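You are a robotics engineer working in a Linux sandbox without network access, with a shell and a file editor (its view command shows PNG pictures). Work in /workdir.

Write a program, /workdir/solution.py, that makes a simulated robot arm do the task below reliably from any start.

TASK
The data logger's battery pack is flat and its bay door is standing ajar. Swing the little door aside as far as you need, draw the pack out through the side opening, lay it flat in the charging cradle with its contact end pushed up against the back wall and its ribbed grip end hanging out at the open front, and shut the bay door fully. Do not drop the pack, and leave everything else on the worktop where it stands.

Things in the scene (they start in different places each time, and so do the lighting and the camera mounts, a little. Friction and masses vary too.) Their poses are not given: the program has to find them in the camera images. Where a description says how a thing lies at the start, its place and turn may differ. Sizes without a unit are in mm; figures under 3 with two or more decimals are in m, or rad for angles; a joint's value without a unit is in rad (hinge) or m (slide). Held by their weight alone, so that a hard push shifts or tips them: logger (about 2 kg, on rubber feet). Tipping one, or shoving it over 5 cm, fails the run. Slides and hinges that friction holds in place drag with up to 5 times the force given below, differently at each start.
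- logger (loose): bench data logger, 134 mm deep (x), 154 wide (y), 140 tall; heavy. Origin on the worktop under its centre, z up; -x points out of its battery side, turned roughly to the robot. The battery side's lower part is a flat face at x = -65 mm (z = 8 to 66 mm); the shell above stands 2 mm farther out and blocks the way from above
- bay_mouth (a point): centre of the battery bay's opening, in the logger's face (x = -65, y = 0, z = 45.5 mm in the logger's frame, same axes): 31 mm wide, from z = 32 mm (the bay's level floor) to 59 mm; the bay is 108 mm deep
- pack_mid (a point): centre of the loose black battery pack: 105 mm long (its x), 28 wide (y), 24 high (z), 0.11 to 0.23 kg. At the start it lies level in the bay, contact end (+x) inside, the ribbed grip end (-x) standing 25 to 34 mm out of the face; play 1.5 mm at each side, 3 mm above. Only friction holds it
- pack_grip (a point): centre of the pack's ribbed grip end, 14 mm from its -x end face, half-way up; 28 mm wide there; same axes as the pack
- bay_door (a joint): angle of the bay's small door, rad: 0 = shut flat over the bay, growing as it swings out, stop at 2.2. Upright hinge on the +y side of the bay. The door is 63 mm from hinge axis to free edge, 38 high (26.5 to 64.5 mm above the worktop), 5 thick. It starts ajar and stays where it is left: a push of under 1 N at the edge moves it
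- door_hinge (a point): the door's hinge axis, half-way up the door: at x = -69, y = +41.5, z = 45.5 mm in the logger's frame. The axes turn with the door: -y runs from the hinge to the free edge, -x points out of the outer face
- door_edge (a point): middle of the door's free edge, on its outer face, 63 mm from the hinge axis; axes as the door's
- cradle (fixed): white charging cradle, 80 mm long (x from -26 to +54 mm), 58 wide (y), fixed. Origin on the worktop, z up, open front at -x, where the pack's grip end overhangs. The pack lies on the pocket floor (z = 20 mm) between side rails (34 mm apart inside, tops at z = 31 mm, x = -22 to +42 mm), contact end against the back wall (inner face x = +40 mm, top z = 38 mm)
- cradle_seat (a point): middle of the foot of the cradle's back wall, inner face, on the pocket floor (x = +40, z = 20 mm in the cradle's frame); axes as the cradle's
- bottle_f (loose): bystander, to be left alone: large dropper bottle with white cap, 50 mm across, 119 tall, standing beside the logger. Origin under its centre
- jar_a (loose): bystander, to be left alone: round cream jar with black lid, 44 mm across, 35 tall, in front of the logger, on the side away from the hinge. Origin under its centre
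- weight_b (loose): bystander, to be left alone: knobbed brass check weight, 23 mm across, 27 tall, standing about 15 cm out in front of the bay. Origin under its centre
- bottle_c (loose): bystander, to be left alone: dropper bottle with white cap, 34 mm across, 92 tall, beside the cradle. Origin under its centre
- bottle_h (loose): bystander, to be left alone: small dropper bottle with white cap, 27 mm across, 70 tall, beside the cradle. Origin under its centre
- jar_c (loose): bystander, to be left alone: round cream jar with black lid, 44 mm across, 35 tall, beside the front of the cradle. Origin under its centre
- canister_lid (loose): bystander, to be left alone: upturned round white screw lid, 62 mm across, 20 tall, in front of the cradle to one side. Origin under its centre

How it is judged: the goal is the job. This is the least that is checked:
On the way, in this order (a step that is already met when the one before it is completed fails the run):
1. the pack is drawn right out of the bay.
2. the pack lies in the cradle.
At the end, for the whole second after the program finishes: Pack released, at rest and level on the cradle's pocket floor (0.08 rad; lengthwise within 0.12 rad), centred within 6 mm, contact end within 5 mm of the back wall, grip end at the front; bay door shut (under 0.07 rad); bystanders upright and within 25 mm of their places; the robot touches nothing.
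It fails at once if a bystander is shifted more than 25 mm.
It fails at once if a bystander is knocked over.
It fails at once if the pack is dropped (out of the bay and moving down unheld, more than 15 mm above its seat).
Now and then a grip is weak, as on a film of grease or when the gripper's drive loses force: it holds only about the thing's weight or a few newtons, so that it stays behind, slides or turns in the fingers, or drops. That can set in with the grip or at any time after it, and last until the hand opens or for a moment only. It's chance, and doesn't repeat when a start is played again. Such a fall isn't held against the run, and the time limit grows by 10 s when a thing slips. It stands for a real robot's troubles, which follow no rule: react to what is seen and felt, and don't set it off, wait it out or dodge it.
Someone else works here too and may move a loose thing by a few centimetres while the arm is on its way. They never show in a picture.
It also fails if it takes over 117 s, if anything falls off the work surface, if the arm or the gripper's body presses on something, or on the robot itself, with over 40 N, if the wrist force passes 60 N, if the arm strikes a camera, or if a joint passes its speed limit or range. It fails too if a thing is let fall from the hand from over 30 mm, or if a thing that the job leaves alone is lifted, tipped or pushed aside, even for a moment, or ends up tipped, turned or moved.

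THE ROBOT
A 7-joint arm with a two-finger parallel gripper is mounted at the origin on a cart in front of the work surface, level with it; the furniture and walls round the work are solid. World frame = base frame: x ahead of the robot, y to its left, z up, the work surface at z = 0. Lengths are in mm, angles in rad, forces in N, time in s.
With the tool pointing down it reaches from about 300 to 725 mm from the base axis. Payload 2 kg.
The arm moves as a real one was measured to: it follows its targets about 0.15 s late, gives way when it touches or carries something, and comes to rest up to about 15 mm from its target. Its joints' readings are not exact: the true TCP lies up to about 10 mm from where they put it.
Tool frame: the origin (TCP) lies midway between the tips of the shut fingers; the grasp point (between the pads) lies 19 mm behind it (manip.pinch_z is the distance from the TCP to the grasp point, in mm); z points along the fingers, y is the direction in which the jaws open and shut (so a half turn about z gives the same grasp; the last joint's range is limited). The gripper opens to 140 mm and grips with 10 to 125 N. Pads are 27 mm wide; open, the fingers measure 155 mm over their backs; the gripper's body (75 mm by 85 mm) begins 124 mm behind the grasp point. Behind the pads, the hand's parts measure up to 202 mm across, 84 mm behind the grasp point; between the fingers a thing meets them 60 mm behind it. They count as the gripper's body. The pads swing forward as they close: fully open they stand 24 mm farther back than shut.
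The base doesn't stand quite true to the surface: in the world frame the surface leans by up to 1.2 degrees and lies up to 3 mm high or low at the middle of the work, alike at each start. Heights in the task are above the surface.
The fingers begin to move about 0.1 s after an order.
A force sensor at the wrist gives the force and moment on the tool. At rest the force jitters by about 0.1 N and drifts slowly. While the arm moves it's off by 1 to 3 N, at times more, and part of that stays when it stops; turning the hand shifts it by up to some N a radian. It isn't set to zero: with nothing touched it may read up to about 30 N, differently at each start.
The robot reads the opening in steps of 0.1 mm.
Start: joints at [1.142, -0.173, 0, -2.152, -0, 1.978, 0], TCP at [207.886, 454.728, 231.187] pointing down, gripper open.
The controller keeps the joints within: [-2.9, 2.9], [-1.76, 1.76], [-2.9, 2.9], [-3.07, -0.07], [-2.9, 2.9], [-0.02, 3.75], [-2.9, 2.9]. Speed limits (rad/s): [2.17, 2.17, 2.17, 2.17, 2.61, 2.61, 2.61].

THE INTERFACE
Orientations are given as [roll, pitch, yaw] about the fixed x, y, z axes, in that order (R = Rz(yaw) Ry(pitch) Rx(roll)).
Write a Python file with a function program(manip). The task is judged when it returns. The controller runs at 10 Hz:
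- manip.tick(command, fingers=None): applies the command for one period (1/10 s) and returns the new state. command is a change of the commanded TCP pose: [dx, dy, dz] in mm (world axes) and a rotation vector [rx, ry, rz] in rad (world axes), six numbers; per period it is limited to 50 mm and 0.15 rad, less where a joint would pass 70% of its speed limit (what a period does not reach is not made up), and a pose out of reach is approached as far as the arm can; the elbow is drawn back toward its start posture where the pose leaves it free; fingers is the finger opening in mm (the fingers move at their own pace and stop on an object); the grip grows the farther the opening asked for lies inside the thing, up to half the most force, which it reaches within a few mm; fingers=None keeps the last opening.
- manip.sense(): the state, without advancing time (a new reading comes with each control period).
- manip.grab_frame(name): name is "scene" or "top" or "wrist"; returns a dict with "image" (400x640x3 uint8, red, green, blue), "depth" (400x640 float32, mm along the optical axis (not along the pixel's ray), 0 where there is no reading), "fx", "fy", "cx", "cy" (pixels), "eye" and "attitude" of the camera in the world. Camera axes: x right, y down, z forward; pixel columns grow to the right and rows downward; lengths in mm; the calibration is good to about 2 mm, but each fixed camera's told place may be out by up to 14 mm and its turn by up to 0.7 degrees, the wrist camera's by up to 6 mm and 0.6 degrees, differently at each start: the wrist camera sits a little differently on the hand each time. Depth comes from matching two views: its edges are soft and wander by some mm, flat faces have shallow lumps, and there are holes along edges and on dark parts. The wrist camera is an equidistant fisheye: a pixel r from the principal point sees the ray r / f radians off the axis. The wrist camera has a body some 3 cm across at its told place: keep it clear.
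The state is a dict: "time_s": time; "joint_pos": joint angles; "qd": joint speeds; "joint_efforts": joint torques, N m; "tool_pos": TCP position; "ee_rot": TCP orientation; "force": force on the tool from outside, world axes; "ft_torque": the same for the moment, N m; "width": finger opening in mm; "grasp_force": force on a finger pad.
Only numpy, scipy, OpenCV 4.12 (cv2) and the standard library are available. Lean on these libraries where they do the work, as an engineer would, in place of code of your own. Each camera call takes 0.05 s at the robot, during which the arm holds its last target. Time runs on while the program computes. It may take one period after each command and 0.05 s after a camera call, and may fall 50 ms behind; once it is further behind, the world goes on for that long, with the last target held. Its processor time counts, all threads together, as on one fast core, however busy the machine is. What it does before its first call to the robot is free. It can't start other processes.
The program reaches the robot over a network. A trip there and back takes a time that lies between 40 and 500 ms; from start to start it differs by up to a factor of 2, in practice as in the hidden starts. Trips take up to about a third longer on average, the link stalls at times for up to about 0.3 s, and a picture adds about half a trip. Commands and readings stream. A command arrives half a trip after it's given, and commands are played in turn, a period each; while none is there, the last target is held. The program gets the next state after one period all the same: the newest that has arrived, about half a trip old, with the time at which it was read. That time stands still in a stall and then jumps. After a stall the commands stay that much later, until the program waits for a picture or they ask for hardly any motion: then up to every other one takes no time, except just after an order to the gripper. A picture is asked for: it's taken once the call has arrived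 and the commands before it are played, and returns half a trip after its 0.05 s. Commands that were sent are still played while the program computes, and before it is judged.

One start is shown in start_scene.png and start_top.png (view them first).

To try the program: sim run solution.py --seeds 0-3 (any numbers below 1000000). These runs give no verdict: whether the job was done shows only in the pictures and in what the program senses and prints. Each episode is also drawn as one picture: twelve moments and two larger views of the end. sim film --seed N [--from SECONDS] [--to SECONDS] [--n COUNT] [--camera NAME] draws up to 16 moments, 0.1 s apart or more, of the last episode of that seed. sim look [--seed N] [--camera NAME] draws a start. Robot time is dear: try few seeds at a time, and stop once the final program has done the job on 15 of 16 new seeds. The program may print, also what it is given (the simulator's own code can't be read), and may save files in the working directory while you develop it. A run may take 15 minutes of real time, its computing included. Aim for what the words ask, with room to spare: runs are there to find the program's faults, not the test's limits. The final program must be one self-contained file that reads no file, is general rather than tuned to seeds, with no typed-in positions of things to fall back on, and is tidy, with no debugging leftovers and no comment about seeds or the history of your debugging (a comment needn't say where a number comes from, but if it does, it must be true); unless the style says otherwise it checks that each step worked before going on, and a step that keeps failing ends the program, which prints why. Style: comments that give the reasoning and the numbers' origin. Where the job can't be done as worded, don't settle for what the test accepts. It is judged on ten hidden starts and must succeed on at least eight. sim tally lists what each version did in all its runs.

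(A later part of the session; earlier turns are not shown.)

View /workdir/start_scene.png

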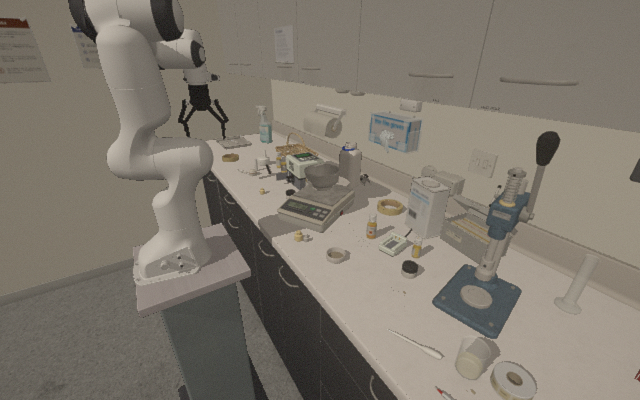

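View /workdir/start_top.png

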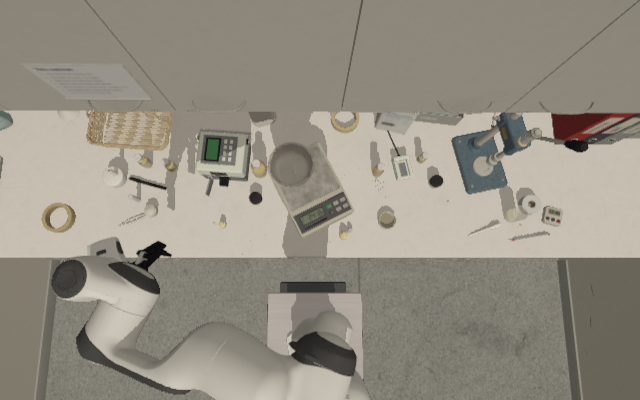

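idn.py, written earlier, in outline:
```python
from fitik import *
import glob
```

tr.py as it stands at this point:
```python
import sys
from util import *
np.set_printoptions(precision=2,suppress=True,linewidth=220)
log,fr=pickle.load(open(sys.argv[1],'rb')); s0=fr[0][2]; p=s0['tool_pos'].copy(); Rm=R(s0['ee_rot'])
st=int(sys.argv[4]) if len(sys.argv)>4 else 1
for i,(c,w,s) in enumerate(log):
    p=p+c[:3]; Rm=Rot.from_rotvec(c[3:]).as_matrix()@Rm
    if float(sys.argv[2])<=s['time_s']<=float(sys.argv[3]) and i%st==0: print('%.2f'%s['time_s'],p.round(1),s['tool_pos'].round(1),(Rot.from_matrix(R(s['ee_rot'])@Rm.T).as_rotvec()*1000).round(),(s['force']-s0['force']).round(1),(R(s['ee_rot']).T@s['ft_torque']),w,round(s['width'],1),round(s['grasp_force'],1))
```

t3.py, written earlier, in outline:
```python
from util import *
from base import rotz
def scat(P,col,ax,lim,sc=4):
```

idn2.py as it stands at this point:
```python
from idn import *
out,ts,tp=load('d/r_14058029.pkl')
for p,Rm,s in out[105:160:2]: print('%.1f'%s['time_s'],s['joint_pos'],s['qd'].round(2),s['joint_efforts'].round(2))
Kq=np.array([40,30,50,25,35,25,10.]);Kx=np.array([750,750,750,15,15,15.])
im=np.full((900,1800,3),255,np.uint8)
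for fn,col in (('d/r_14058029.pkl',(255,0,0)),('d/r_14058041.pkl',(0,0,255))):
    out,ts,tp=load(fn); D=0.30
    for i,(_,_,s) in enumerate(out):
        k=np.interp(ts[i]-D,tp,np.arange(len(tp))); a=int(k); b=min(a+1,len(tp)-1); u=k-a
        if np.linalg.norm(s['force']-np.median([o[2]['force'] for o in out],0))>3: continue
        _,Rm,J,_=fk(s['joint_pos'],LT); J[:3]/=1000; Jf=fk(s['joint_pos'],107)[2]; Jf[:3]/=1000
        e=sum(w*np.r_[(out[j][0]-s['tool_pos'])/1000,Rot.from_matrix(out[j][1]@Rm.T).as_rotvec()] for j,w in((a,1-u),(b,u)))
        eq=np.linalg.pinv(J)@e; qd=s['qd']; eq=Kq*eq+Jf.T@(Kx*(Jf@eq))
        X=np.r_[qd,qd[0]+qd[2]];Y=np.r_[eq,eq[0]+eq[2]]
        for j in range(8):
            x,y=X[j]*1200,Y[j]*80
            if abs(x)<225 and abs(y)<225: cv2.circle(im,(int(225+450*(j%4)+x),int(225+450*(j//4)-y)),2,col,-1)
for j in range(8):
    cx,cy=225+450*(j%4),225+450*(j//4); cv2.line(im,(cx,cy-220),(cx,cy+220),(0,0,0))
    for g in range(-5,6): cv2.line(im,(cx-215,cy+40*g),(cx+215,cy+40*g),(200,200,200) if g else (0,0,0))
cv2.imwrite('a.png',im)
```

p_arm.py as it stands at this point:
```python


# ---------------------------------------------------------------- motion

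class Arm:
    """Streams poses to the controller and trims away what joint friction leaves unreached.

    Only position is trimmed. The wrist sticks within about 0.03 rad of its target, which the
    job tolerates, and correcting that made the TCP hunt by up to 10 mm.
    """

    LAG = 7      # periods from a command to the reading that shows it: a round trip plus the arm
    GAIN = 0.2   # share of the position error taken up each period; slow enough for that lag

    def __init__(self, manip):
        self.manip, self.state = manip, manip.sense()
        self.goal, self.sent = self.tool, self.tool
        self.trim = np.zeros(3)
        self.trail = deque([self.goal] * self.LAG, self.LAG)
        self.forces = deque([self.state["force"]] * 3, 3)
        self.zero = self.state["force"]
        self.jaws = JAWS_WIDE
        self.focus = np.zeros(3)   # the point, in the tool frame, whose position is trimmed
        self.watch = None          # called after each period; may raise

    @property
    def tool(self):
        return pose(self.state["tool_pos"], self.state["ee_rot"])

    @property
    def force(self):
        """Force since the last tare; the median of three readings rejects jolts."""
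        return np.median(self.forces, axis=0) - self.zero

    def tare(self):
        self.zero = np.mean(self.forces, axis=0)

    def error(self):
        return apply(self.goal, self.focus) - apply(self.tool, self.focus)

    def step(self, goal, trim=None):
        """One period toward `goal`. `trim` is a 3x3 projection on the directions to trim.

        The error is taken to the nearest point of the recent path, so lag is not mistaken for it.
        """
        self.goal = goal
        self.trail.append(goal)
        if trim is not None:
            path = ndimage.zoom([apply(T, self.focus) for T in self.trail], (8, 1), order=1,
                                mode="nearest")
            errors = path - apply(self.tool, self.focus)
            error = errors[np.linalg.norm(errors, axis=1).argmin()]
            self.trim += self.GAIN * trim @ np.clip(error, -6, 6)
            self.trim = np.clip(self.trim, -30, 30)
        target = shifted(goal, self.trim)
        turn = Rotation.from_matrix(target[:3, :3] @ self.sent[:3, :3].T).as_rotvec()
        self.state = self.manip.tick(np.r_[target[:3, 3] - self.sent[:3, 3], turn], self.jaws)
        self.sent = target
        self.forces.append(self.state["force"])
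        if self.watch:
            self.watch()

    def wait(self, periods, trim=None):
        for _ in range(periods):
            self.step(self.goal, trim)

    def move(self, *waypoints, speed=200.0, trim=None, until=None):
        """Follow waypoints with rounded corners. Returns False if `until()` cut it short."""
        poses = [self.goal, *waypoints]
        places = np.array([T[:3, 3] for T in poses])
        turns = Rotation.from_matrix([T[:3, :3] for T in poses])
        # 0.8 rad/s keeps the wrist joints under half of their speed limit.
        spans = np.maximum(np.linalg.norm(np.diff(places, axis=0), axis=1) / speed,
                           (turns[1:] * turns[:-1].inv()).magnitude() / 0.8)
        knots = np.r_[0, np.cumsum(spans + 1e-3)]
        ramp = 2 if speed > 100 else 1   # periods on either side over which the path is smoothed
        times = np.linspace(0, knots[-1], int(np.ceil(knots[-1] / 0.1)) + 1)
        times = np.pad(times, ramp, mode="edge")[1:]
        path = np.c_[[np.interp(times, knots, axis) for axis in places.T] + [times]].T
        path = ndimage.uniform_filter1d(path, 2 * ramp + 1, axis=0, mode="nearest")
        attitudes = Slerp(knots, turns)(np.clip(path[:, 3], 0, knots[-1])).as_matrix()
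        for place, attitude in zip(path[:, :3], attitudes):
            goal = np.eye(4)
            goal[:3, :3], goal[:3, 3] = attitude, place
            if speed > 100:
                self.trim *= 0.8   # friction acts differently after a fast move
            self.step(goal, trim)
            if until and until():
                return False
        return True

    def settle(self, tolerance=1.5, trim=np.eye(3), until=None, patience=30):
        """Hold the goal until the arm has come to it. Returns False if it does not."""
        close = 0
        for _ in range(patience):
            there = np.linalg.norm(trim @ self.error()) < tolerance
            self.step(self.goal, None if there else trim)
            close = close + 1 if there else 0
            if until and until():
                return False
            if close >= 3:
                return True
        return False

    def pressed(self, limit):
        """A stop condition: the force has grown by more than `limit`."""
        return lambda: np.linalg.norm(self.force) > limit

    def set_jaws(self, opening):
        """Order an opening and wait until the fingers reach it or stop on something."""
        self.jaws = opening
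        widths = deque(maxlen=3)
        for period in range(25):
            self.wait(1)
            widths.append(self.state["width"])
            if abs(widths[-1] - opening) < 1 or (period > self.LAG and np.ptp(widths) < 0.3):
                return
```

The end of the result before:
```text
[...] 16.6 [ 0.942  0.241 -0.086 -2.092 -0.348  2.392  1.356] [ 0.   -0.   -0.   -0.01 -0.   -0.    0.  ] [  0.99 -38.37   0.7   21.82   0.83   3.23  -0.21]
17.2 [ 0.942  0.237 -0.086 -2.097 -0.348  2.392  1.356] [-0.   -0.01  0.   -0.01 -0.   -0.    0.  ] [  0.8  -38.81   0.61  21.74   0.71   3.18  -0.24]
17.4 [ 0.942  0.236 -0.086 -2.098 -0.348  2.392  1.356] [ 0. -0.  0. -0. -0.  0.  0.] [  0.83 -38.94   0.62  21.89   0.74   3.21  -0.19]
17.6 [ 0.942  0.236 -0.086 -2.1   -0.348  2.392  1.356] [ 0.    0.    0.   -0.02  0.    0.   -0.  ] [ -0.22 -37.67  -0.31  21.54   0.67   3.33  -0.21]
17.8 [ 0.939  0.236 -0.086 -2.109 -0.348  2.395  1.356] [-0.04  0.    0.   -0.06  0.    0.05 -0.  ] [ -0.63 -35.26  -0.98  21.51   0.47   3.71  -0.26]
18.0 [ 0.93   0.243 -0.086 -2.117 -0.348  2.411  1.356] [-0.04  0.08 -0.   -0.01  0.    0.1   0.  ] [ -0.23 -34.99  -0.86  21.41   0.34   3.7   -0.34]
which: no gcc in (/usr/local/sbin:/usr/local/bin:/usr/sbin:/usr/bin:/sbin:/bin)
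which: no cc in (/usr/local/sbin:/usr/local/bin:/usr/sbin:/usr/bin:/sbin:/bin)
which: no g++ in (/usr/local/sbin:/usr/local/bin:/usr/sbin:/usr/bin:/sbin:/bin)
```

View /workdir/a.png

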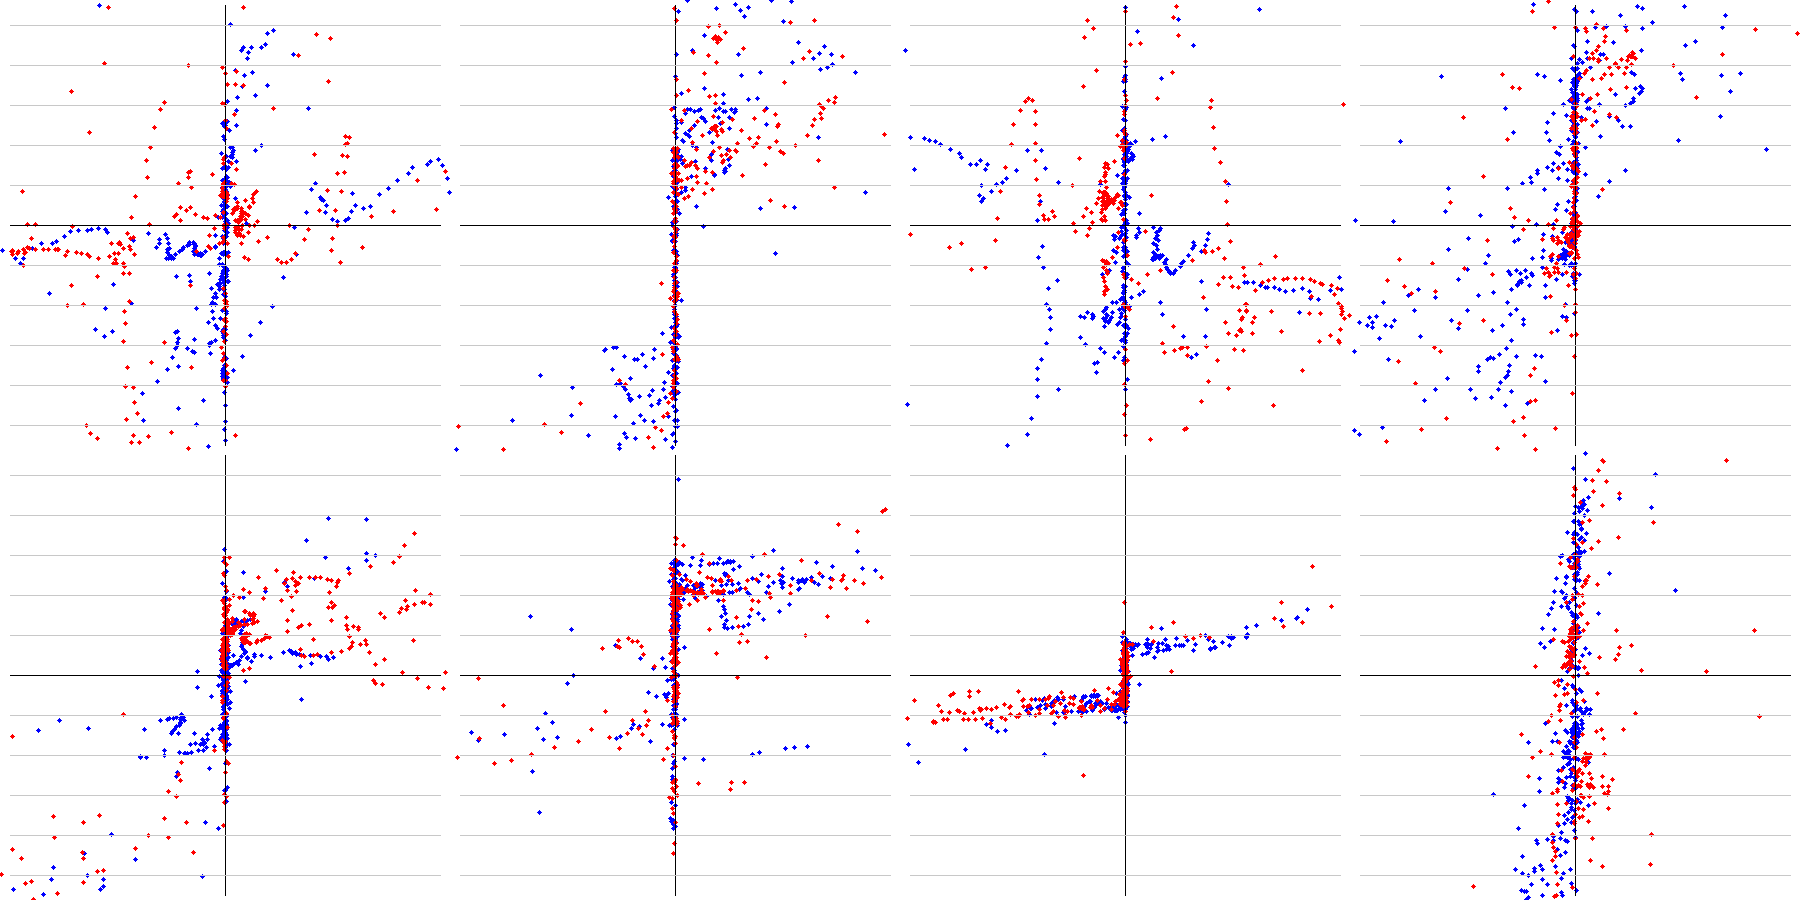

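```bash
cd /workdir; cat > dyn.py <<'E'
from idn import *
Kq=np.array([40,30,50,25,35,25,10.]);Kx=np.array([750,750,750,15,15,15.]);Dq=np.array([4,6,5,5,3,2,1.]);Dx=np.array([37,37,37,2,2,2.])
def mats(q,L=107):
    p,Rm,J,O=fk(q,L); Z=J[3:].T; J=J.copy(); J[:3]/=1000
    M=np.eye(7)*.12
    for m,c,n in ((3.2,(O[1]+O[2])/2,2),(3.5,O[3],3),(3.5,(O[3]+O[4])/2,4),(1.6,O[4],5),(1.7,O[6],6),(1.8,O[6]+Z[6]*150,7)):
        A=np.cross(Z[:n],c-O[:n]).T/1000; M[:n,:n]+=m*A.T@A
    return M,J
def dstep(q,v,qd,M,K,D,tf,dt,ext=0):
    A=M/dt+D+K*dt; b=M@v/dt+K@(qd-q)+ext; v=v.copy()
    for it in range(4):
        for j in range(7):
            r=b[j]-A[j]@v+A[j,j]*v[j]; v[j]=(r-tf[j] if r>tf[j] else r+tf[j] if r<-tf[j] else 0)/A[j,j]
    return q+v*dt,v
def ik0(q,p,Rm): return ik(q,p,Rm,np.zeros(7),1)
if __name__=='__main__':
  segs=[]
  for fn,spans in (('d/r_14058029.pkl',[(3.4,18.1),(36.9,42.3),(53.3,58.5)]),('d/r_14058041.pkl',[(5,10.8),(22.2,38.5),(43.6,48)])):
    out,ts,tp=load(fn); Q=np.array([o[2]['joint_pos'] for o in out])
    for a,b in spans:
        I=np.where((ts>a)&(ts<b))[0]; I0=np.arange(I[0]-8,I[-1]+1)
        QD=np.array([ik0(Q[min(i+6,len(Q)-1)],out[i][0],out[i][1]) for i in I0])
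        segs.append((ts[I],Q[I],tp[I0],QD,[mats(q) for q in Q[I]],[fk(q,LT)[2] for q in Q[I]],out[I[0]][2]['qd']))
  def res(x):
    r=[]
    for n,(t,Q,tp,QD,MJ,JT,v) in enumerate(segs):
        q=Q[0].copy(); v=v.copy()
        for i in range(1,len(t)):
            M,J=MJ[i]; K=np.diag(Kq*x[7])+J.T@np.diag(Kx*np.repeat(x[8:10],3))@J; D=(np.diag(Dq)*x[10]+J.T@np.diag(Dx)@J*x[11])
            m=max(1,int(round((t[i]-t[i-1])/.035))); dt=max(t[i]-t[i-1],1e-3)/m
            for k in range(m):
                tt=t[i-1]+dt*(k+1)-x[12+n]; j=np.clip(np.searchsorted(tp,tt),1,len(tp)-1); u=np.clip((tt-tp[j]+.1)/.1,0,1)
                q,v=dstep(q,v,QD[j-1]*(1-u)+QD[j]*u,M,K,D,x[:7],dt)
            r.append((JT[i]@(q-Q[i]))*[1,1,1,200,200,200])
    return np.array(r).ravel()
  x0=np.r_[1,1.5,.9,1,.45,.8,.39,1,1,1,1,1,[.3]*6]
  print(np.abs(res(x0)).reshape(-1,6).mean(0))
  fr=[0,1,2,3,4,5,6,8,9,10,11]+list(range(12,18))
  def full(y): x=x0.copy();x[fr]=y;return x
  o=least_squares(lambda y:res(full(y)),x0[fr],loss='soft_l1',diff_step=.02,max_nfev=14); print(full(o.x),np.abs(o.fun).reshape(-1,6).mean(0))
E
time OMP_NUM_THREADS=1 python3 dyn.py
```

```text
[1.611 2.074 1.835 1.119 0.968 0.505]
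[1.293 1.615 1.092 1.116 0.899 1.106 0.349 1.    1.338 0.845 0.845 1.035 0.339 0.23  0.353 0.387 0.402 0.384] [0.761 1.105 1.55  0.558 0.373 0.355]

real	0m17.556s
user	0m17.476s
sys	0m0.064s
```

```bash
cd /workdir; cat > p_arm.py <<'E'


# ---------------------------------------------------------------- motion

# The arm's links as modified Denavit-Hartenberg rows (a, d, alpha), in m. These are a Franka
# Panda's; they reproduce the reported TCP when it is put 244 mm beyond the flange.
LINKS = [(0, 0.333, 0), (0, 0, -np.pi / 2), (0, 0.316, np.pi / 2), (0.0825, 0, np.pi / 2),
         (-0.0825, 0.384, -np.pi / 2), (0, 0, np.pi / 2), (0.088, 0, np.pi / 2)]
FLANGE, TCP = 0.107, 0.351
# The controller acts like springs in the joints (N m/rad) and at the flange (N/m, N m/rad),
# working against dry friction in each joint (N m). With these values that model matched
# recorded moves to about 1 mm.
JOINT_SPRINGS = np.array([40, 30, 50, 25, 35, 25, 10.0])
FLANGE_SPRINGS = np.array([1000, 1000, 1000, 13, 13, 13.0])
JOINT_FRICTION = np.array([1.3, 1.6, 1.1, 1.1, 0.9, 1.1, 0.35])


def jacobians(joints):
    """The Jacobians of the flange and of the TCP, in m and rad."""
    T, axes, origins = np.eye(4), [], []
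    for (a, d, alpha), angle in zip(LINKS, joints):
        T = T @ pose((a, 0, 0), (alpha, 0, 0)) @ pose((0, 0, d), (0, 0, angle))
        axes.append(T[:3, 2])
        origins.append(T[:3, 3])
    return [np.c_[np.cross(axes, apply(T, (0, 0, reach)) - origins), axes].T
            for reach in (FLANGE, TCP)]


def difference(A, B):
    """The shift and rotation vector, in world axes, that take pose B to pose A."""
    return np.r_[A[:3, 3] - B[:3, 3], Rotation.from_matrix(A[:3, :3] @ B[:3, :3].T).as_rotvec()]


def displaced(T, change):
    moved = shifted(T, change[:3])
    moved[:3, :3] = Rotation.from_rotvec(change[3:]).as_matrix() @ T[:3, :3]
    return moved


class Arm:
    """Streams poses to the controller so that the TCP really follows them.

    Left alone, a joint sticks for about 0.04 rad whenever it reverses, which throws the TCP up
    to 15 mm off a straight line. So each target leads the goal by as much as the springs need
    to overcome friction in the direction each joint is to turn, and a slow trim takes up the rest.
    """

    LAG = 7      # periods from a command to the reading that shows it: a round trip plus the arm
    GAIN = 0.12  # share of the pose error trimmed each period; slow enough for that lag
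    LEAD = 0.85  # share of the friction made up for; too much would make the joints hunt
    EPS = 0.002
    METRES = np.array([1e-3, 1e-3, 1e-3, 1, 1, 1])

    def __init__(self, manip):
        self.manip, self.state = manip, manip.sense()
        self.goal = self.aim = self.sent = self.tool
        self.trim = np.zeros(6)
        self.sliding = np.zeros(7)   # the way each joint last turned, from -1 to 1
        self.trail = deque([self.goal] * self.LAG, self.LAG)
        self.forces = deque([self.state["force"]] * 3, 3)
        self.zero = self.state["force"]
        self.jaws = JAWS_WIDE
        self.watch = None   # called after each period; may raise

    @property
    def tool(self):
        return pose(self.state["tool_pos"], self.state["ee_rot"])

    @property
    def force(self):
        """Force since the last tare; the median of three readings rejects jolts."""
        return np.median(self.forces, axis=0) - self.zero

    def tare(self):
        self.zero = np.mean(self.forces, axis=0)

    def path_error(self):
        """The error to the nearest point of the recent path, so that lag does not count as one."""
        tool = self.tool
        errors = ndimage.zoom([difference(T, tool) for T in self.trail], (8, 1), order=1,
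                              mode="nearest")
        return errors[np.linalg.norm(errors * (1, 1, 1, 100, 100, 100), axis=1).argmin()]

    def step(self, goal, trim=False):
        """One period toward `goal`. Trim only in free air: in contact it would wind up."""
        self.goal = goal
        self.trail.append(goal)
        if trim:
            limit = np.repeat([5, 0.02], 3)
            self.trim += self.GAIN * np.clip(self.path_error(), -limit, limit)
        aim = displaced(goal, self.trim)
        flange, tcp = jacobians(self.state["joint_pos"])
        inverse = np.linalg.pinv(tcp, rcond=0.01)
        # The joints turn with the aim, and with the controller's own drawing back of the elbow.
        drift = (np.eye(7) - inverse @ tcp) @ self.state["qd"] * 0.1
        turning = inverse @ (difference(aim, self.aim) * self.METRES) + self.DR*drift
        self.sliding = np.clip(self.sliding + turning / self.EPS, -1, 1)
        springs = np.diag(JOINT_SPRINGS) + flange.T @ (FLANGE_SPRINGS[:, None] * flange)
        lead = tcp @ np.linalg.solve(springs, self.LEAD * JOINT_FRICTION * self.sliding)
        target = displaced(aim, lead / self.METRES)
        self.state = self.manip.tick(difference(target, self.sent), self.jaws)
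        self.aim, self.sent = aim, target
        self.forces.append(self.state["force"])
        if self.watch:
            self.watch()
    DR=1

    def wait(self, periods, trim=False):
        for _ in range(periods):
            self.step(self.goal, trim)

    def move(self, *waypoints, speed=200.0, trim=False, until=None):
        """Follow waypoints with rounded corners. Returns False if `until()` cut it short."""
        poses = [self.goal, *waypoints]
        places = np.array([T[:3, 3] for T in poses])
        turns = Rotation.from_matrix([T[:3, :3] for T in poses])
        # 0.8 rad/s keeps the wrist joints under half of their speed limit.
        spans = np.maximum(np.linalg.norm(np.diff(places, axis=0), axis=1) / speed,
                           (turns[1:] * turns[:-1].inv()).magnitude() / 0.8)
        knots = np.r_[0, np.cumsum(spans + 1e-3)]
        ramp = 2 if speed > 100 else 1   # periods on either side over which the path is smoothed
        times = np.linspace(0, knots[-1], int(np.ceil(knots[-1] / 0.1)) + 1)
        times = np.pad(times, ramp, mode="edge")[1:]
        path = np.c_[[np.interp(times, knots, axis) for axis in places.T] + [times]].T
        path = ndimage.uniform_filter1d(path, 2 * ramp + 1, axis=0, mode="nearest")
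        attitudes = Slerp(knots, turns)(np.clip(path[:, 3], 0, knots[-1])).as_matrix()
        for place, attitude in zip(path[:, :3], attitudes):
            goal = np.eye(4)
            goal[:3, :3], goal[:3, 3] = attitude, place
            self.step(goal, trim)
            if until and until():
                return False
        return True

    def settle(self, tolerance=1.5, until=None, patience=30):
        """Hold the goal until the arm has come to it. Returns False if it does not."""
        close = 0
        for _ in range(patience):
            there = np.linalg.norm(difference(self.goal, self.tool)[:3]) < tolerance
            self.step(self.goal, not there)
            close = close + 1 if there else 0
            if until and until():
                return False
            if close >= 3:
                return True
        return False
E
cat > fake.py <<'E'
from dyn import *
W=np.array([0.004,0.057,0.044,0.04,0.03,-0.105,-0.007])
class Fake:
    def __init__(s,rng):
        s.q=q0.copy(); s.qd=q0.copy(); s.v=np.zeros(7); s.p,s.R=fk(q0,LT)[:2]; s.t=0; s.h=[s.st()]*10; s.true=[]
        s.tf=np.array([1.29,1.6,1.09,1.12,.9,1.1,.35])*rng.uniform(.8,1.2,7); s.kx=rng.uniform(1,1.35); s.lag=rng.integers(2,5); s.bias=rng.normal(0,1,7)*[0,.4,.1,.3,.05,.1,0]
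    def st(s):
        p,Rm=fk(s.q,LT)[:2]; return dict(time_s=s.t,joint_pos=s.q.copy(),qd=s.v+np.random.normal(0,.002,7),tool_pos=p,ee_rot=Rot.from_matrix(Rm).as_euler('xyz'),force=np.zeros(3),width=140)
    def sense(s): return s.h[-1-s.lag]
    def tick(s,c,w=None):
        s.p=s.p+c[:3]; s.R=Rot.from_rotvec(c[3:]).as_matrix()@s.R; a=s.qd; s.qd=ik(a,s.p,s.R,W,.05)
        M,J=mats(s.q); K=np.diag(Kq)+J.T@np.diag(Kx*np.repeat([s.kx,.9],3))@J; D=np.diag(Dq)*.85+J.T@np.diag(Dx)@J
        for k in range(4): s.q,s.v=dstep(s.q,s.v,a+(s.qd-a)*(k+1)/4,M,K,D,s.tf,.025,s.bias)
        s.t+=.1; s.h.append(s.st()); s.true.append(s.h[-1]['tool_pos']); return s.sense()
E
cat > tune.py <<'E'
import sys,numpy as np
from multiprocessing import Pool
exec(open('p_head.py').read()+open('p_arm.py').read())
from fake import Fake
def trial(a):
    par,i=a
    for k,v in par.items(): setattr(Arm,k,v)
    rng=np.random.default_rng(i); m=Fake(rng); arm=Arm(m); sg=(1,-1)[i%2]
    L=pose((rng.uniform(510,590),50+310*sg,0),(0,0,rng.uniform(-.3,.3))); C=pose((rng.uniform(500,620),25-330*sg,0),(0,0,rng.uniform(-.25,.25))); r=[]
    def lat(F,n0,y=0): return np.abs(local(F,m.true[n0:])[:,1]-y).max()
    def st(tol):
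        t=m.t; arm.settle(tol); return m.t-t
    def err(): return np.linalg.norm(m.true[-1]-arm.goal[:3,3])
    arm.move(hand(L,(-135,0,120)),speed=250); arm.wait(6)
    arm.move(hand(L,(-120,-10,80)),speed=100); r.append(st(3)); n=len(m.true)
    arm.move(hand(L,(-120,-10,48)),speed=50,trim=True); arm.wait(3,True); r.append(lat(L,n,-10))
    arm.move(hand(L,(-126,37,48)),speed=45); arm.wait(5);arm.move(hand(L,(-125,0,95)),speed=100); arm.wait(5)
    arm.move(hand(L,(-105,0,75)),speed=60,trim=True); r.append(st(2)); n=len(m.true)
    arm.move(hand(L,(-83,0,34)),speed=40,trim=True); r.append(st(1.5)); r.append(lat(L,n)); arm.wait(8); r.append(err()); n=len(m.true)
    arm.move(hand(L,(-175,0,35)),speed=45); arm.wait(5); r.append(lat(L,n)); r.append(np.ptp(np.array(m.true[n:])[:,2]))
    a=shifted(arm.goal,(0,0,90)); b=hand(C,(-20,0,125)); c=b.copy(); c[0,3]=a[0,3]; arm.move(a,c,b); arm.wait(6)
    arm.move(hand(C,(-66,0,42)),speed=70,trim=True); r.append(st(1.2)); n=len(m.true)
    arm.move(hand(C,(-66,0,22)),speed=20,trim=True); arm.wait(4); r.append(lat(C,n)); r.append(1e3*np.linalg.norm(difference(arm.goal,arm.tool)[3:]))
    return r
if __name__=='__main__':
    np.set_printoptions(precision=1,suppress=True,linewidth=200)
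    print('t lat | t t lat err | drawlat drawz | t lat rot')
    base=dict(LEAD=.85,GAIN=.12,EPS=.002,DR=1)
    with Pool(4) as P:
        for d in eval(sys.argv[1]):
            r=np.array(P.map(trial,[({**base,**d},i) for i in range(16)])); print(d,r.mean(0),r.max(0))
E
time OMP_NUM_THREADS=1 python3 tune.py "[dict(LEAD=0),{},dict(DR=0),dict(LEAD=.7),dict(LEAD=1),dict(EPS=.001),dict(EPS=.004),dict(GAIN=.07),dict(GAIN=.2)]"
```

```text
t lat | t t lat err | drawlat drawz | t lat rot
{'LEAD': 0} [1.7 1.2 2.2 1.9 7.8 1.7 4.6 7.  2.8 2.6 6.7] [ 1.9  1.8  3.   3.  12.3  3.5  6.8  9.8  3.   4.  12.2]
{} [0.8 1.8 1.1 1.  2.1 1.1 2.1 2.7 1.4 0.8 2.1] [1.5 2.8 1.8 1.9 3.8 1.5 4.3 3.6 3.  1.5 5.6]
{'DR': 0} [0.8 2.2 0.9 1.  1.5 1.5 3.1 2.7 2.4 1.4 3.7] [1.5 3.8 2.4 2.9 3.3 2.4 6.1 4.2 3.  2.5 6.7]
{'LEAD': 0.7} [0.9 1.6 1.1 1.  2.  1.  2.7 3.1 1.7 1.  2.8] [1.6 2.6 1.7 1.9 3.5 1.5 5.5 4.7 3.  2.4 7.2]
{'LEAD': 1} [0.8 2.  1.5 1.3 2.3 1.4 2.1 2.5 1.9 0.9 2.1] [1.8 3.1 2.1 3.  4.3 2.3 4.5 2.9 2.8 1.4 5.9]
{'EPS': 0.001} [0.8 1.8 1.1 1.1 2.1 1.2 2.4 2.6 1.  0.8 1.7] [1.7 3.2 1.9 3.  4.  1.4 4.3 3.7 1.9 1.4 3.6]
{'EPS': 0.004} [0.8 1.5 1.1 1.  2.  1.2 2.2 2.7 1.7 1.1 2.8] [1.7 2.5 1.8 2.3 3.4 1.6 5.  3.5 3.  1.9 5.7]
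{'GAIN': 0.07} [0.8 1.8 1.  1.1 2.  1.  2.2 2.7 1.3 0.7 1.6] [1.7 3.2 1.8 2.1 3.6 1.5 4.1 3.7 2.2 1.2 3.4]
{'GAIN': 0.2} [0.8 2.1 1.6 1.5 3.  1.4 2.4 2.6 1.9 2.  3.7] [1.9 3.2 3.  3.  7.1 3.2 4.5 3.7 3.  5.2 7.9]

real	0m22.380s
user	1m16.517s
sys	0m0.208s
```

```bash
cd /workdir; python3 tr.py d/r_14058029.pkl 22 32 2; python3 tr.py d/r_14058029.pkl 57 62; cat > t5.py <<'E'
from t3 import *
exec(open('p_head.py').read())
log,fr=pickle.load(open('d/r_14058029.pkl','rb'))
class M:
    i=0
    def sense(s): return fr[s.i][2]
    def grab_frame(s,n): return fr[s.i][1]
m=M(); cam=WristCamera(m); ims=[]
for i in (4,5,6,7,9):
    m.i=i; v=cam.look(); P=local(v.tool,v.points); k=within(P,(-60,-40,-70),(130,40,130)); k2=k&(abs(P[:,1])<12); P[:,2]*=-1
    ims.append(np.vstack([scat(P[k2],v.colours[k2][:,::-1]*1.2+30,(0,2),((-50,130),(-130,60)),3),scat(P[k&(P[:,2]>-40)],v.colours[k&(P[:,2]>-40)][:,::-1]*1.2+30,(0,1),((-50,130),(-40,40)),3)]))
cv2.imwrite('a.png',np.hstack(ims[:4]))
E
python3 t5.py
```

View /workdir/a.png

```text
22.10 [461.4 407.6  42.7] [461.6 408.1  40.4] [-9.  6. -8.] [ 3.7 -5.6  3.6] [ 0.06 -0.51  0.08] 20.0 24.1 62.2
22.31 [461.4 407.6  42.7] [461.7 408.1  40.4] [-9.  6. -8.] [ 3.9 -5.2  2.6] [ 0.09 -0.56  0.09] 20.0 24.1 62.1
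22.49 [461.4 407.6  42.7] [461.7 408.1  40.4] [-9.  6. -8.] [ 3.9 -5.2  2.6] [ 0.09 -0.55  0.09] 20.0 24.1 62.1
23.14 [457.1 408.6  42.7] [461.7 408.1  40.4] [-9.  6. -8.] [ 3.9 -5.1  2.6] [ 0.09 -0.55  0.09] 20.0 24.1 62.1
23.34 [448.5 410.7  42.7] [461.7 408.1  40.4] [-9.  6. -8.] [ 4.  -5.1  2.7] [ 0.12 -0.53  0.09] 20.0 24.1 62.1
23.53 [439.9 412.9  42.7] [460.8 408.1  40.3] [-10.   6.  -7.] [ 5.8 -5.5  2.8] [0.06 0.02 0.05] 20.0 24.1 62.1
23.74 [431.3 415.   42.8] [453.1 409.7  40.3] [-11.   9.  -1.] [ 5.5 -6.2  3.1] [-0.17  0.08  0.14] 20.0 24.1 62.1
23.94 [422.7 417.1  42.8] [443.1 412.3  40.2] [-10.  11.   0.] [ 5.8 -6.1  3.1] [-0.13  0.05  0.12] 20.0 24.1 62.1
24.06 [414.1 419.2  42.8] [437.8 413.7  40.2] [-10.  13.   0.] [ 5.2 -6.1  2.6] [-0.12  0.07  0.12] 20.0 24.1 62.1
24.34 [405.4 421.3  42.9] [425.7 416.8  39.9] [-9. 13.  0.] [ 5.3 -6.3  3.2] [-0.07  0.06  0.12] 20.0 24.1 62.1
24.54 [396.8 423.4  42.9] [419.8 418.1  39.9] [-9. 13.  1.] [ 5.1 -5.4  2.5] [ 0.13 -0.07  0.06] 20.0 24.1 62.1
24.74 [388.2 425.5  42.9] [414.  419.8  39.6] [-9. 14.  1.] [ 4.9 -6.3  2.6] [-0.07  0.07  0.11] 20.0 24.1 62.1
24.94 [379.6 427.6  43. ] [404.6 422.4  39.3] [-9. 13.  1.] [ 5.1 -5.7  2.1] [-0.06 -0.    0.12] 20.0 24.1 62.1
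25.12 [372.4 429.4  43. ] [396.4 424.5  39.2] [-8. 13.  1.] [ 4.9 -6.   2. ] [-0.04 -0.04  0.11] 20.0 24.1 62.1
25.34 [371.  429.8  43. ] [387.  427.   38.9] [-7. 14.  1.] [ 4.6 -6.   2. ] [-0.06 -0.05  0.1 ] 20.0 24.1 62.1
25.53 [371.  429.8  43. ] [378.7 429.2  38.6] [-6. 14.  1.] [ 4.7 -6.2  1.9] [-0.09 -0.1   0.12] 20.0 24.1 62.0
25.74 [371.  429.8  43. ] [370.8 430.3  36.6] [-8. 17.  4.] [ 3.7 -4.8 -0.4] [ 0.21 -0.85  0.04] 20.0 24.1 61.8
26.38 [371.8 429.9  46.1] [370.  430.1  36.1] [-9. 17.  4.] [ 4.2 -5.3 -0.5] [ 0.2  -0.76  0.05] 20.0 24.1 61.9
26.57 [373.  430.   64.7] [370.  430.1  36.1] [-9. 17.  4.] [ 4.3 -5.2 -0.4] [ 0.22 -0.77  0.05] 20.0 24.1 61.9
26.78 [373.8 428.3  97.8] [370.6 431.   38.3] [-6. 15.  4.] [ 4.2 -5.7 -1.3] [ 0.16 -0.8   0.05] 20.0 24.1 61.8
26.92 [374.2 412.7 121.3] [372.9 434.3  47.1] [ 6.  7. -1.] [ 4.1 -4.6 -1.7] [ 0.21 -0.86  0.04] 20.0 24.1 61.8
27.18 [374.6 381.2 129. ] [376.8 434.4  88.2] [ 13. -10. -28.] [ 1.1 -3.8 -0.5] [ 0.3  -2.02  0.07] 20.0 24.1 61.8
27.38 [374.8 341.5 128.6] [375.1 427.7 111.3] [  9. -11. -45.] [ 2.2 -3.9 -0.3] [ 0.34 -1.62  0.04] 20.0 24.1 61.9
27.58 [374.9 301.8 128.3] [372.2 414.  116.8] [  2.  -3. -50.] [-2.1  0.  -0.8] [ 1.   -3.2  -0.06] 20.0 24.1 62.1
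27.77 [375.  262.  128.1] [372.2 376.  120.5] [-12.   9. -60.] [-0.9 -1.6 -0.1] [ 0.78 -2.64 -0.15] 20.0 24.1 62.2
27.98 [375.  222.3 127.8] [369.1 325.1 120.7] [-30.  30. -71.] [ 0.2 -3.7 -0.7] [ 0.49 -2.18 -0.08] 20.0 24.1 62.1
28.18 [375.1 182.5 127.6] [374.  280.1 121.5] [-35.  29. -81.] [ 4.6 -5.3 -0.9] [ 0.25 -0.62  0.04] 20.0 24.1 61.9
28.38 [375.1 142.7 127.4] [373.8 240.2 120.5] [-35.  32. -82.] [ 4.7 -4.8 -0.6] [ 0.28 -0.69  0.04] 20.0 24.1 61.8
28.42 [375.1 103.  127.2] [373.6 233.7 120.4] [-36.  31. -95.] [ 3.4 -5.  -0.1] [ 0.3  -0.69  0.04] 20.0 24.1 61.8
28.78 [375.1  63.2 127. ] [372.3 160.3 120.2] [-33.  38. -82.] [ 3.7 -5.2 -0.3] [ 0.26 -0.64  0.05] 20.0 24.1 61.8
28.98 [375.1  23.5 126.8] [370.9 129.2 120.9] [-27.  37. -82.] [ 4.5 -3.9 -0.7] [ 0.32 -0.68  0.03] 20.0 24.1 61.9
29.18 [375.1 -16.3 126.6] [371.9  93.1 120.1] [-26.  38. -82.] [ 4.7 -4.9 -0.8] [ 0.24 -0.62  0.04] 20.0 24.1 61.8
29.37 [375.1 -56.  126.5] [373.5  55.8 120.2] [-20.  35. -84.] [ 4.4 -5.1 -0.3] [ 0.17 -0.61  0.04] 20.0 24.1 61.8
29.58 [375.1 -95.8 126.3] [374.7  14.7 120.9] [-11.  27. -80.] [ 3.7 -4.  -0.8] [ 0.15 -0.65  0.03] 20.0 24.1 61.8
29.78 [ 375.1 -135.6  126.1] [375.9 -23.9 121.5] [ -5.  19. -78.] [ 4.2 -3.4  0.2] [ 0.11 -0.63  0.05] 20.0 24.1 61.9
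29.98 [ 375.1 -175.3  125.9] [374.2 -60.2 120.2] [ -0.  14. -77.] [ 4.7 -3.4 -1.4] [ 0.1  -0.7   0.04] 20.0 24.1 61.8
30.15 [ 375.1 -215.1  125.7] [374.7 -94.1 121.3] [  3.   7. -78.] [ 3.6 -4.4 -0.4] [ 0.03 -0.7   0.05] 20.0 24.1 61.8
30.37 [ 383.3 -246.6  125.6] [ 374.9 -134.8  124.3] [ 10.  -4. -75.] [ 4.4 -4.1 -0.9] [ 0.03 -0.72  0.05] 20.0 24.1 61.8
30.58 [ 407.4 -262.3  125.5] [ 373.4 -176.7  126.6] [ 12. -12. -57.] [ 4.6 -4.6 -0.4] [ 0.04 -0.74  0.04] 20.0 24.1 61.8
30.77 [ 445.3 -264.2  125.5] [ 369.9 -215.7  126.4] [  3.  -4. -38.] [ 3.5 -3.6 -0.5] [-0.03 -0.77  0.05] 20.0 24.1 61.9
30.98 [ 485.  -264.2  125.5] [ 375.  -245.5  127.5] [  8.  -1. -21.] [ 3.  -4.8  0. ] [-0.13 -0.88  0.06] 20.0 24.1 61.9
31.16 [ 520.7 -264.2  125.5] [ 397.3 -253.4  128.4] [ 17.  -7. -11.] [ 3.  -4.1 -0.6] [-0.08 -0.86  0.05] 20.0 24.1 61.8
31.38 [ 540.6 -264.2  125.5] [ 441.1 -249.6  127.7] [28. -7. -5.] [ 4.1 -3.5 -0.7] [-0.   -0.72  0.05] 20.0 24.1 61.8
31.56 [ 544.6 -264.2  125.5] [ 474.9 -246.8  125.2] [41. -3. -5.] [ 4.3 -3.8 -0.5] [-0.04 -0.72  0.06] 20.0 24.1 61.8
31.78 [ 544.6 -264.2  125.5] [ 515.7 -248.2  124.9] [ 50. -18.  -9.] [ 5.  -2.8 -0.6] [ 0.06 -0.76  0.07] 20.0 24.1 61.9
57.06 [457.8 475.4  46.7] [455.6 466.6  62.1] [-23.   1. -11.] [ 4.2 -4.2  1.6] [ 0.23 -0.53  0.04] 0 0.0 0.0
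57.17 [456.7 474.7  46.8] [455.5 466.1  57.2] [-23.   1.  -9.] [ 4.4 -4.5  1.1] [ 0.23 -0.53  0.04] 0 0.0 0.0
57.26 [454.7 472.8  46.8] [455.4 465.8  53.3] [-23.   1.  -8.] [ 4.  -4.7  1.3] [ 0.21 -0.55  0.05] 0 0.0 0.0
57.36 [452.  469.5  46.8] [455.4 465.8  49.9] [-23.   1.  -8.] [ 4.3 -4.7  0.9] [ 0.22 -0.55  0.04] 0 0.0 0.0
57.46 [449.9 465.7  46.9] [455.6 466.1  48. ] [-22.   1.  -8.] [ 4.7 -4.6  1. ] [ 0.24 -0.53  0.04] 0 0.0 0.0
57.57 [447.8 461.6  47. ] [455.2 466.3  47.4] [-22.   1.  -9.] [ 4.5 -4.8  1.8] [ 0.23 -0.52  0.05] 0 0.0 0.0
57.67 [446.3 457.1  47.1] [454.2 466.   46.1] [-22.   1.  -9.] [ 3.9 -4.6  1.5] [ 0.25 -0.53  0.04] 0 0.0 0.0
57.77 [445.1 452.5  47.5] [452.8 464.6  43.8] [-24.   2.  -9.] [ 4.4 -4.3  1.4] [ 0.27 -0.54  0.04] 0 0.0 0.0
57.85 [444.4 447.8  48.5] [452.2 463.6  42.3] [-22.   2.  -8.] [ 4.5 -3.6  1.8] [ 0.52 -0.46  0.05] 0 -0.0 0.4
57.96 [443.6 442.5  49.7] [451.1 460.9  42.3] [-21.   1.  -9.] [ 4.4 -3.1  1.2] [ 0.56 -0.51  0.06] 0 -0.0 0.4
58.07 [443.  436.9  50.9] [449.4 455.9  42.4] [-21.   1. -11.] [ 4.6 -3.7  1. ] [ 0.54 -0.55  0.05] 0 -0.0 0.4
58.16 [442.7 431.5  52.2] [448.3 451.3  42.5] [-22.   0. -13.] [ 4.3 -3.4  0.4] [ 0.7  -0.62  0.04] 0 -0.0 0.7
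58.27 [442.8 426.1  53.4] [447.4 446.3  43. ] [-20.   0. -12.] [ 4.3 -2.8  0.1] [ 0.78 -0.61  0.04] 0 -0.0 0.7
58.37 [443.2 421.   54.6] [447.  441.9  43.9] [-19.   0. -12.] [ 4.8 -2.8  0.5] [ 0.8  -0.61  0.04] 0 -0.0 0.7
58.46 [443.9 415.9  55.6] [446.7 437.   45.1] [-19.  -0. -12.] [ 4.7 -2.8  0.5] [ 0.8  -0.6   0.03] 0 -0.0 0.7
58.57 [444.9 411.   56.4] [446.5 431.   47. ] [-19.  -1. -12.] [ 4.6 -3.1  0.7] [ 0.79 -0.61  0.03] 0 -0.0 0.7
58.67 [446.4 406.5  56.8] [446.4 425.5  48.7] [-19.  -1. -12.] [ 4.5 -2.9  0.7] [ 0.77 -0.62  0.03] 0 -0.0 0.6
58.75 [448.4 402.4  56.9] [446.5 420.9  50. ] [-20.  -1. -13.] [ 4.1 -3.2  0.9] [ 0.75 -0.65  0.03] 0 -0.0 0.6
58.87 [450.7 398.6  56.8] [446.8 414.7  51.5] [-21.  -1. -13.] [ 4.4 -2.9  0.9] [ 0.71 -0.67  0.04] 0 -0.0 0.5
58.96 [453.8 395.1  56.4] [447.4 409.9  52.4] [-21.  -1. -13.] [ 3.9 -3.5  1. ] [ 0.66 -0.69  0.03] 0 -0.0 0.5
59.07 [457.2 391.9  55.9] [448.5 404.6  53.1] [-22.  -1. -13.] [ 4.1 -3.2  1.3] [ 0.63 -0.7   0.03] 0 -0.0 0.5
59.17 [459.9 390.   55.2] [449.9 400.2  53.4] [-23.  -2. -13.] [ 4.  -3.5  1.5] [ 0.62 -0.72  0.04] 0 -0.0 0.5
59.27 [461.4 389.2  54.4] [452.  395.8  53.4] [-23.  -2. -13.] [ 3.7 -3.1  1.2] [ 0.59 -0.72  0.04] 0 -0.0 0.4
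59.37 [461.9 389.5  53.6] [454.3 392.4  53.2] [-24.  -2. -13.] [ 3.7 -3.4  1.7] [ 0.57 -0.74  0.04] 0 -0.0 0.4
59.48 [462.7 389.8  52.9] [457.5 388.9  52.9] [-24.  -2. -13.] [ 4.  -3.7  1.5] [ 0.55 -0.73  0.05] 0 -0.0 0.4
59.55 [463.9 390.1  52.3] [459.3 387.   52.7] [-24.  -2. -13.] [ 3.8 -3.9  1.5] [ 0.51 -0.72  0.05] 0 -0.0 0.4
59.67 [465.1 390.2  51.7] [460.8 385.4  52.5] [-24.  -2. -13.] [ 4.  -3.7  1.7] [ 0.48 -0.71  0.04] 0 -0.0 0.4
59.76 [466.3 390.3  51.2] [460.9 385.3  52.4] [-24.  -2. -12.] [ 3.9 -3.8  1.7] [ 0.4  -0.69  0.04] 0 -0.0 0.3
59.87 [467.5 390.2  50.7] [461.  385.3  52.4] [-23.  -2. -12.] [ 3.8 -3.7  1.8] [ 0.42 -0.73  0.04] 0 -0.0 0.4
59.95 [468.7 390.1  50.3] [461.2 385.2  52.4] [-23.  -1. -12.] [ 3.7 -3.7  1.5] [ 0.45 -0.74  0.05] 0 -0.0 0.4
60.07 [469.8 390.   49.8] [461.9 384.9  52.5] [-22.  -2. -12.] [ 4.  -3.8  1. ] [ 0.51 -0.76  0.04] 0 -0.0 0.4
60.17 [471.  389.9  49.3] [462.6 384.6  52.6] [-22.  -2. -12.] [ 4.  -3.7  0.9] [ 0.53 -0.79  0.04] 0 -0.0 0.4
60.26 [472.2 389.9  48.8] [463.1 384.1  52.7] [-21.  -1. -12.] [ 3.8 -3.4  1.2] [ 0.52 -0.8   0.04] 0 -0.0 0.4
60.36 [473.4 389.8  48.3] [463.8 383.7  52.6] [-21.  -1. -12.] [ 3.8 -3.4  1.4] [ 0.53 -0.77  0.04] 0 -0.0 0.4
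60.48 [474.5 389.8  47.7] [464.7 383.3  52.5] [-20.  -2. -11.] [ 3.5 -3.6  1.7] [ 0.45 -0.74  0.05] 0 -0.0 0.4
60.57 [475.7 389.7  47.3] [465.4 382.8  52.2] [-20.  -2. -11.] [ 3.7 -4.   1.8] [ 0.41 -0.74  0.05] 0 -0.0 0.4
60.67 [476.9 389.8  46.9] [466.1 382.2  51.7] [-20.  -2. -11.] [ 3.6 -3.9  2. ] [ 0.37 -0.73  0.05] 0 -0.0 0.4
60.76 [478.1 389.9  46.6] [466.7 381.7  51.1] [-20.  -1. -11.] [ 3.6 -4.2  2.1] [ 0.34 -0.74  0.04] 0 -0.0 0.4
60.86 [479.3 390.   46.4] [467.3 381.2  50.5] [-20.  -1. -11.] [ 3.7 -4.3  2. ] [ 0.31 -0.75  0.05] 0 -0.0 0.4
60.97 [480.5 390.2  46.3] [468.3 380.8  50.1] [-20.  -1. -11.] [ 3.7 -4.3  2.3] [ 0.27 -0.74  0.04] 0 -0.0 0.4
61.06 [481.7 390.4  46.3] [469.2 380.6  49.8] [-20.  -1. -11.] [ 2.5 -4.7  2.8] [ 0.18 -1.03  0.05] 0 -0.0 1.0
61.16 [482.9 390.5  46.4] [469.3 380.8  49.6] [-19.   1. -12.] [ 1.8 -5.   3.5] [-0.05 -1.13  0.06] 0 -0.0 1.2
61.27 [483.7 390.7  46.5] [469.4 380.8  49.6] [-19.   2. -12.] [ 0.9 -5.3  3.9] [-0.24 -1.4   0.06] 0 -0.0 1.7
61.37 [484.1 390.9  46.6] [469.5 380.8  49.6] [-18.   3. -12.] [ 0.1 -5.6  4.6] [-0.41 -1.61  0.07] 0 0.0 2.1
61.47 [484.1 390.9  46.6] [469.6 380.9  49.6] [-17.   4. -13.] [-0.9 -6.   5.1] [-0.6  -1.84  0.08] 0 0.0 2.5
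61.56 [484.1 390.9  46.6] [469.7 380.9  49.6] [-16.   5. -13.] [-1.5 -6.3  5.1] [-0.74 -2.    0.07] 0 0.0 2.8
61.66 [484.1 390.9  46.6] [469.8 380.9  49.6] [-16.   6. -13.] [-2.  -6.4  5.4] [-0.85 -2.12  0.08] 0 0.0 3.0
61.77 [484.1 390.9  46.6] [469.8 381.   49.6] [-15.   6. -13.] [-2.2 -6.5  5.5] [-0.9  -2.15  0.08] 0 0.0 3.0
61.87 [481.5 391.3  47.1] [469.8 381.   49.6] [-15.   7. -13.] [-2.2 -6.5  5.5] [-0.89 -2.14  0.08] 0 0.0 3.0
61.97 [476.2 392.1  47.9] [469.8 381.   49.6] [-15.   7. -13.] [-2.1 -6.5  5.4] [-0.89 -2.15  0.08] 0 0.0 3.0
```

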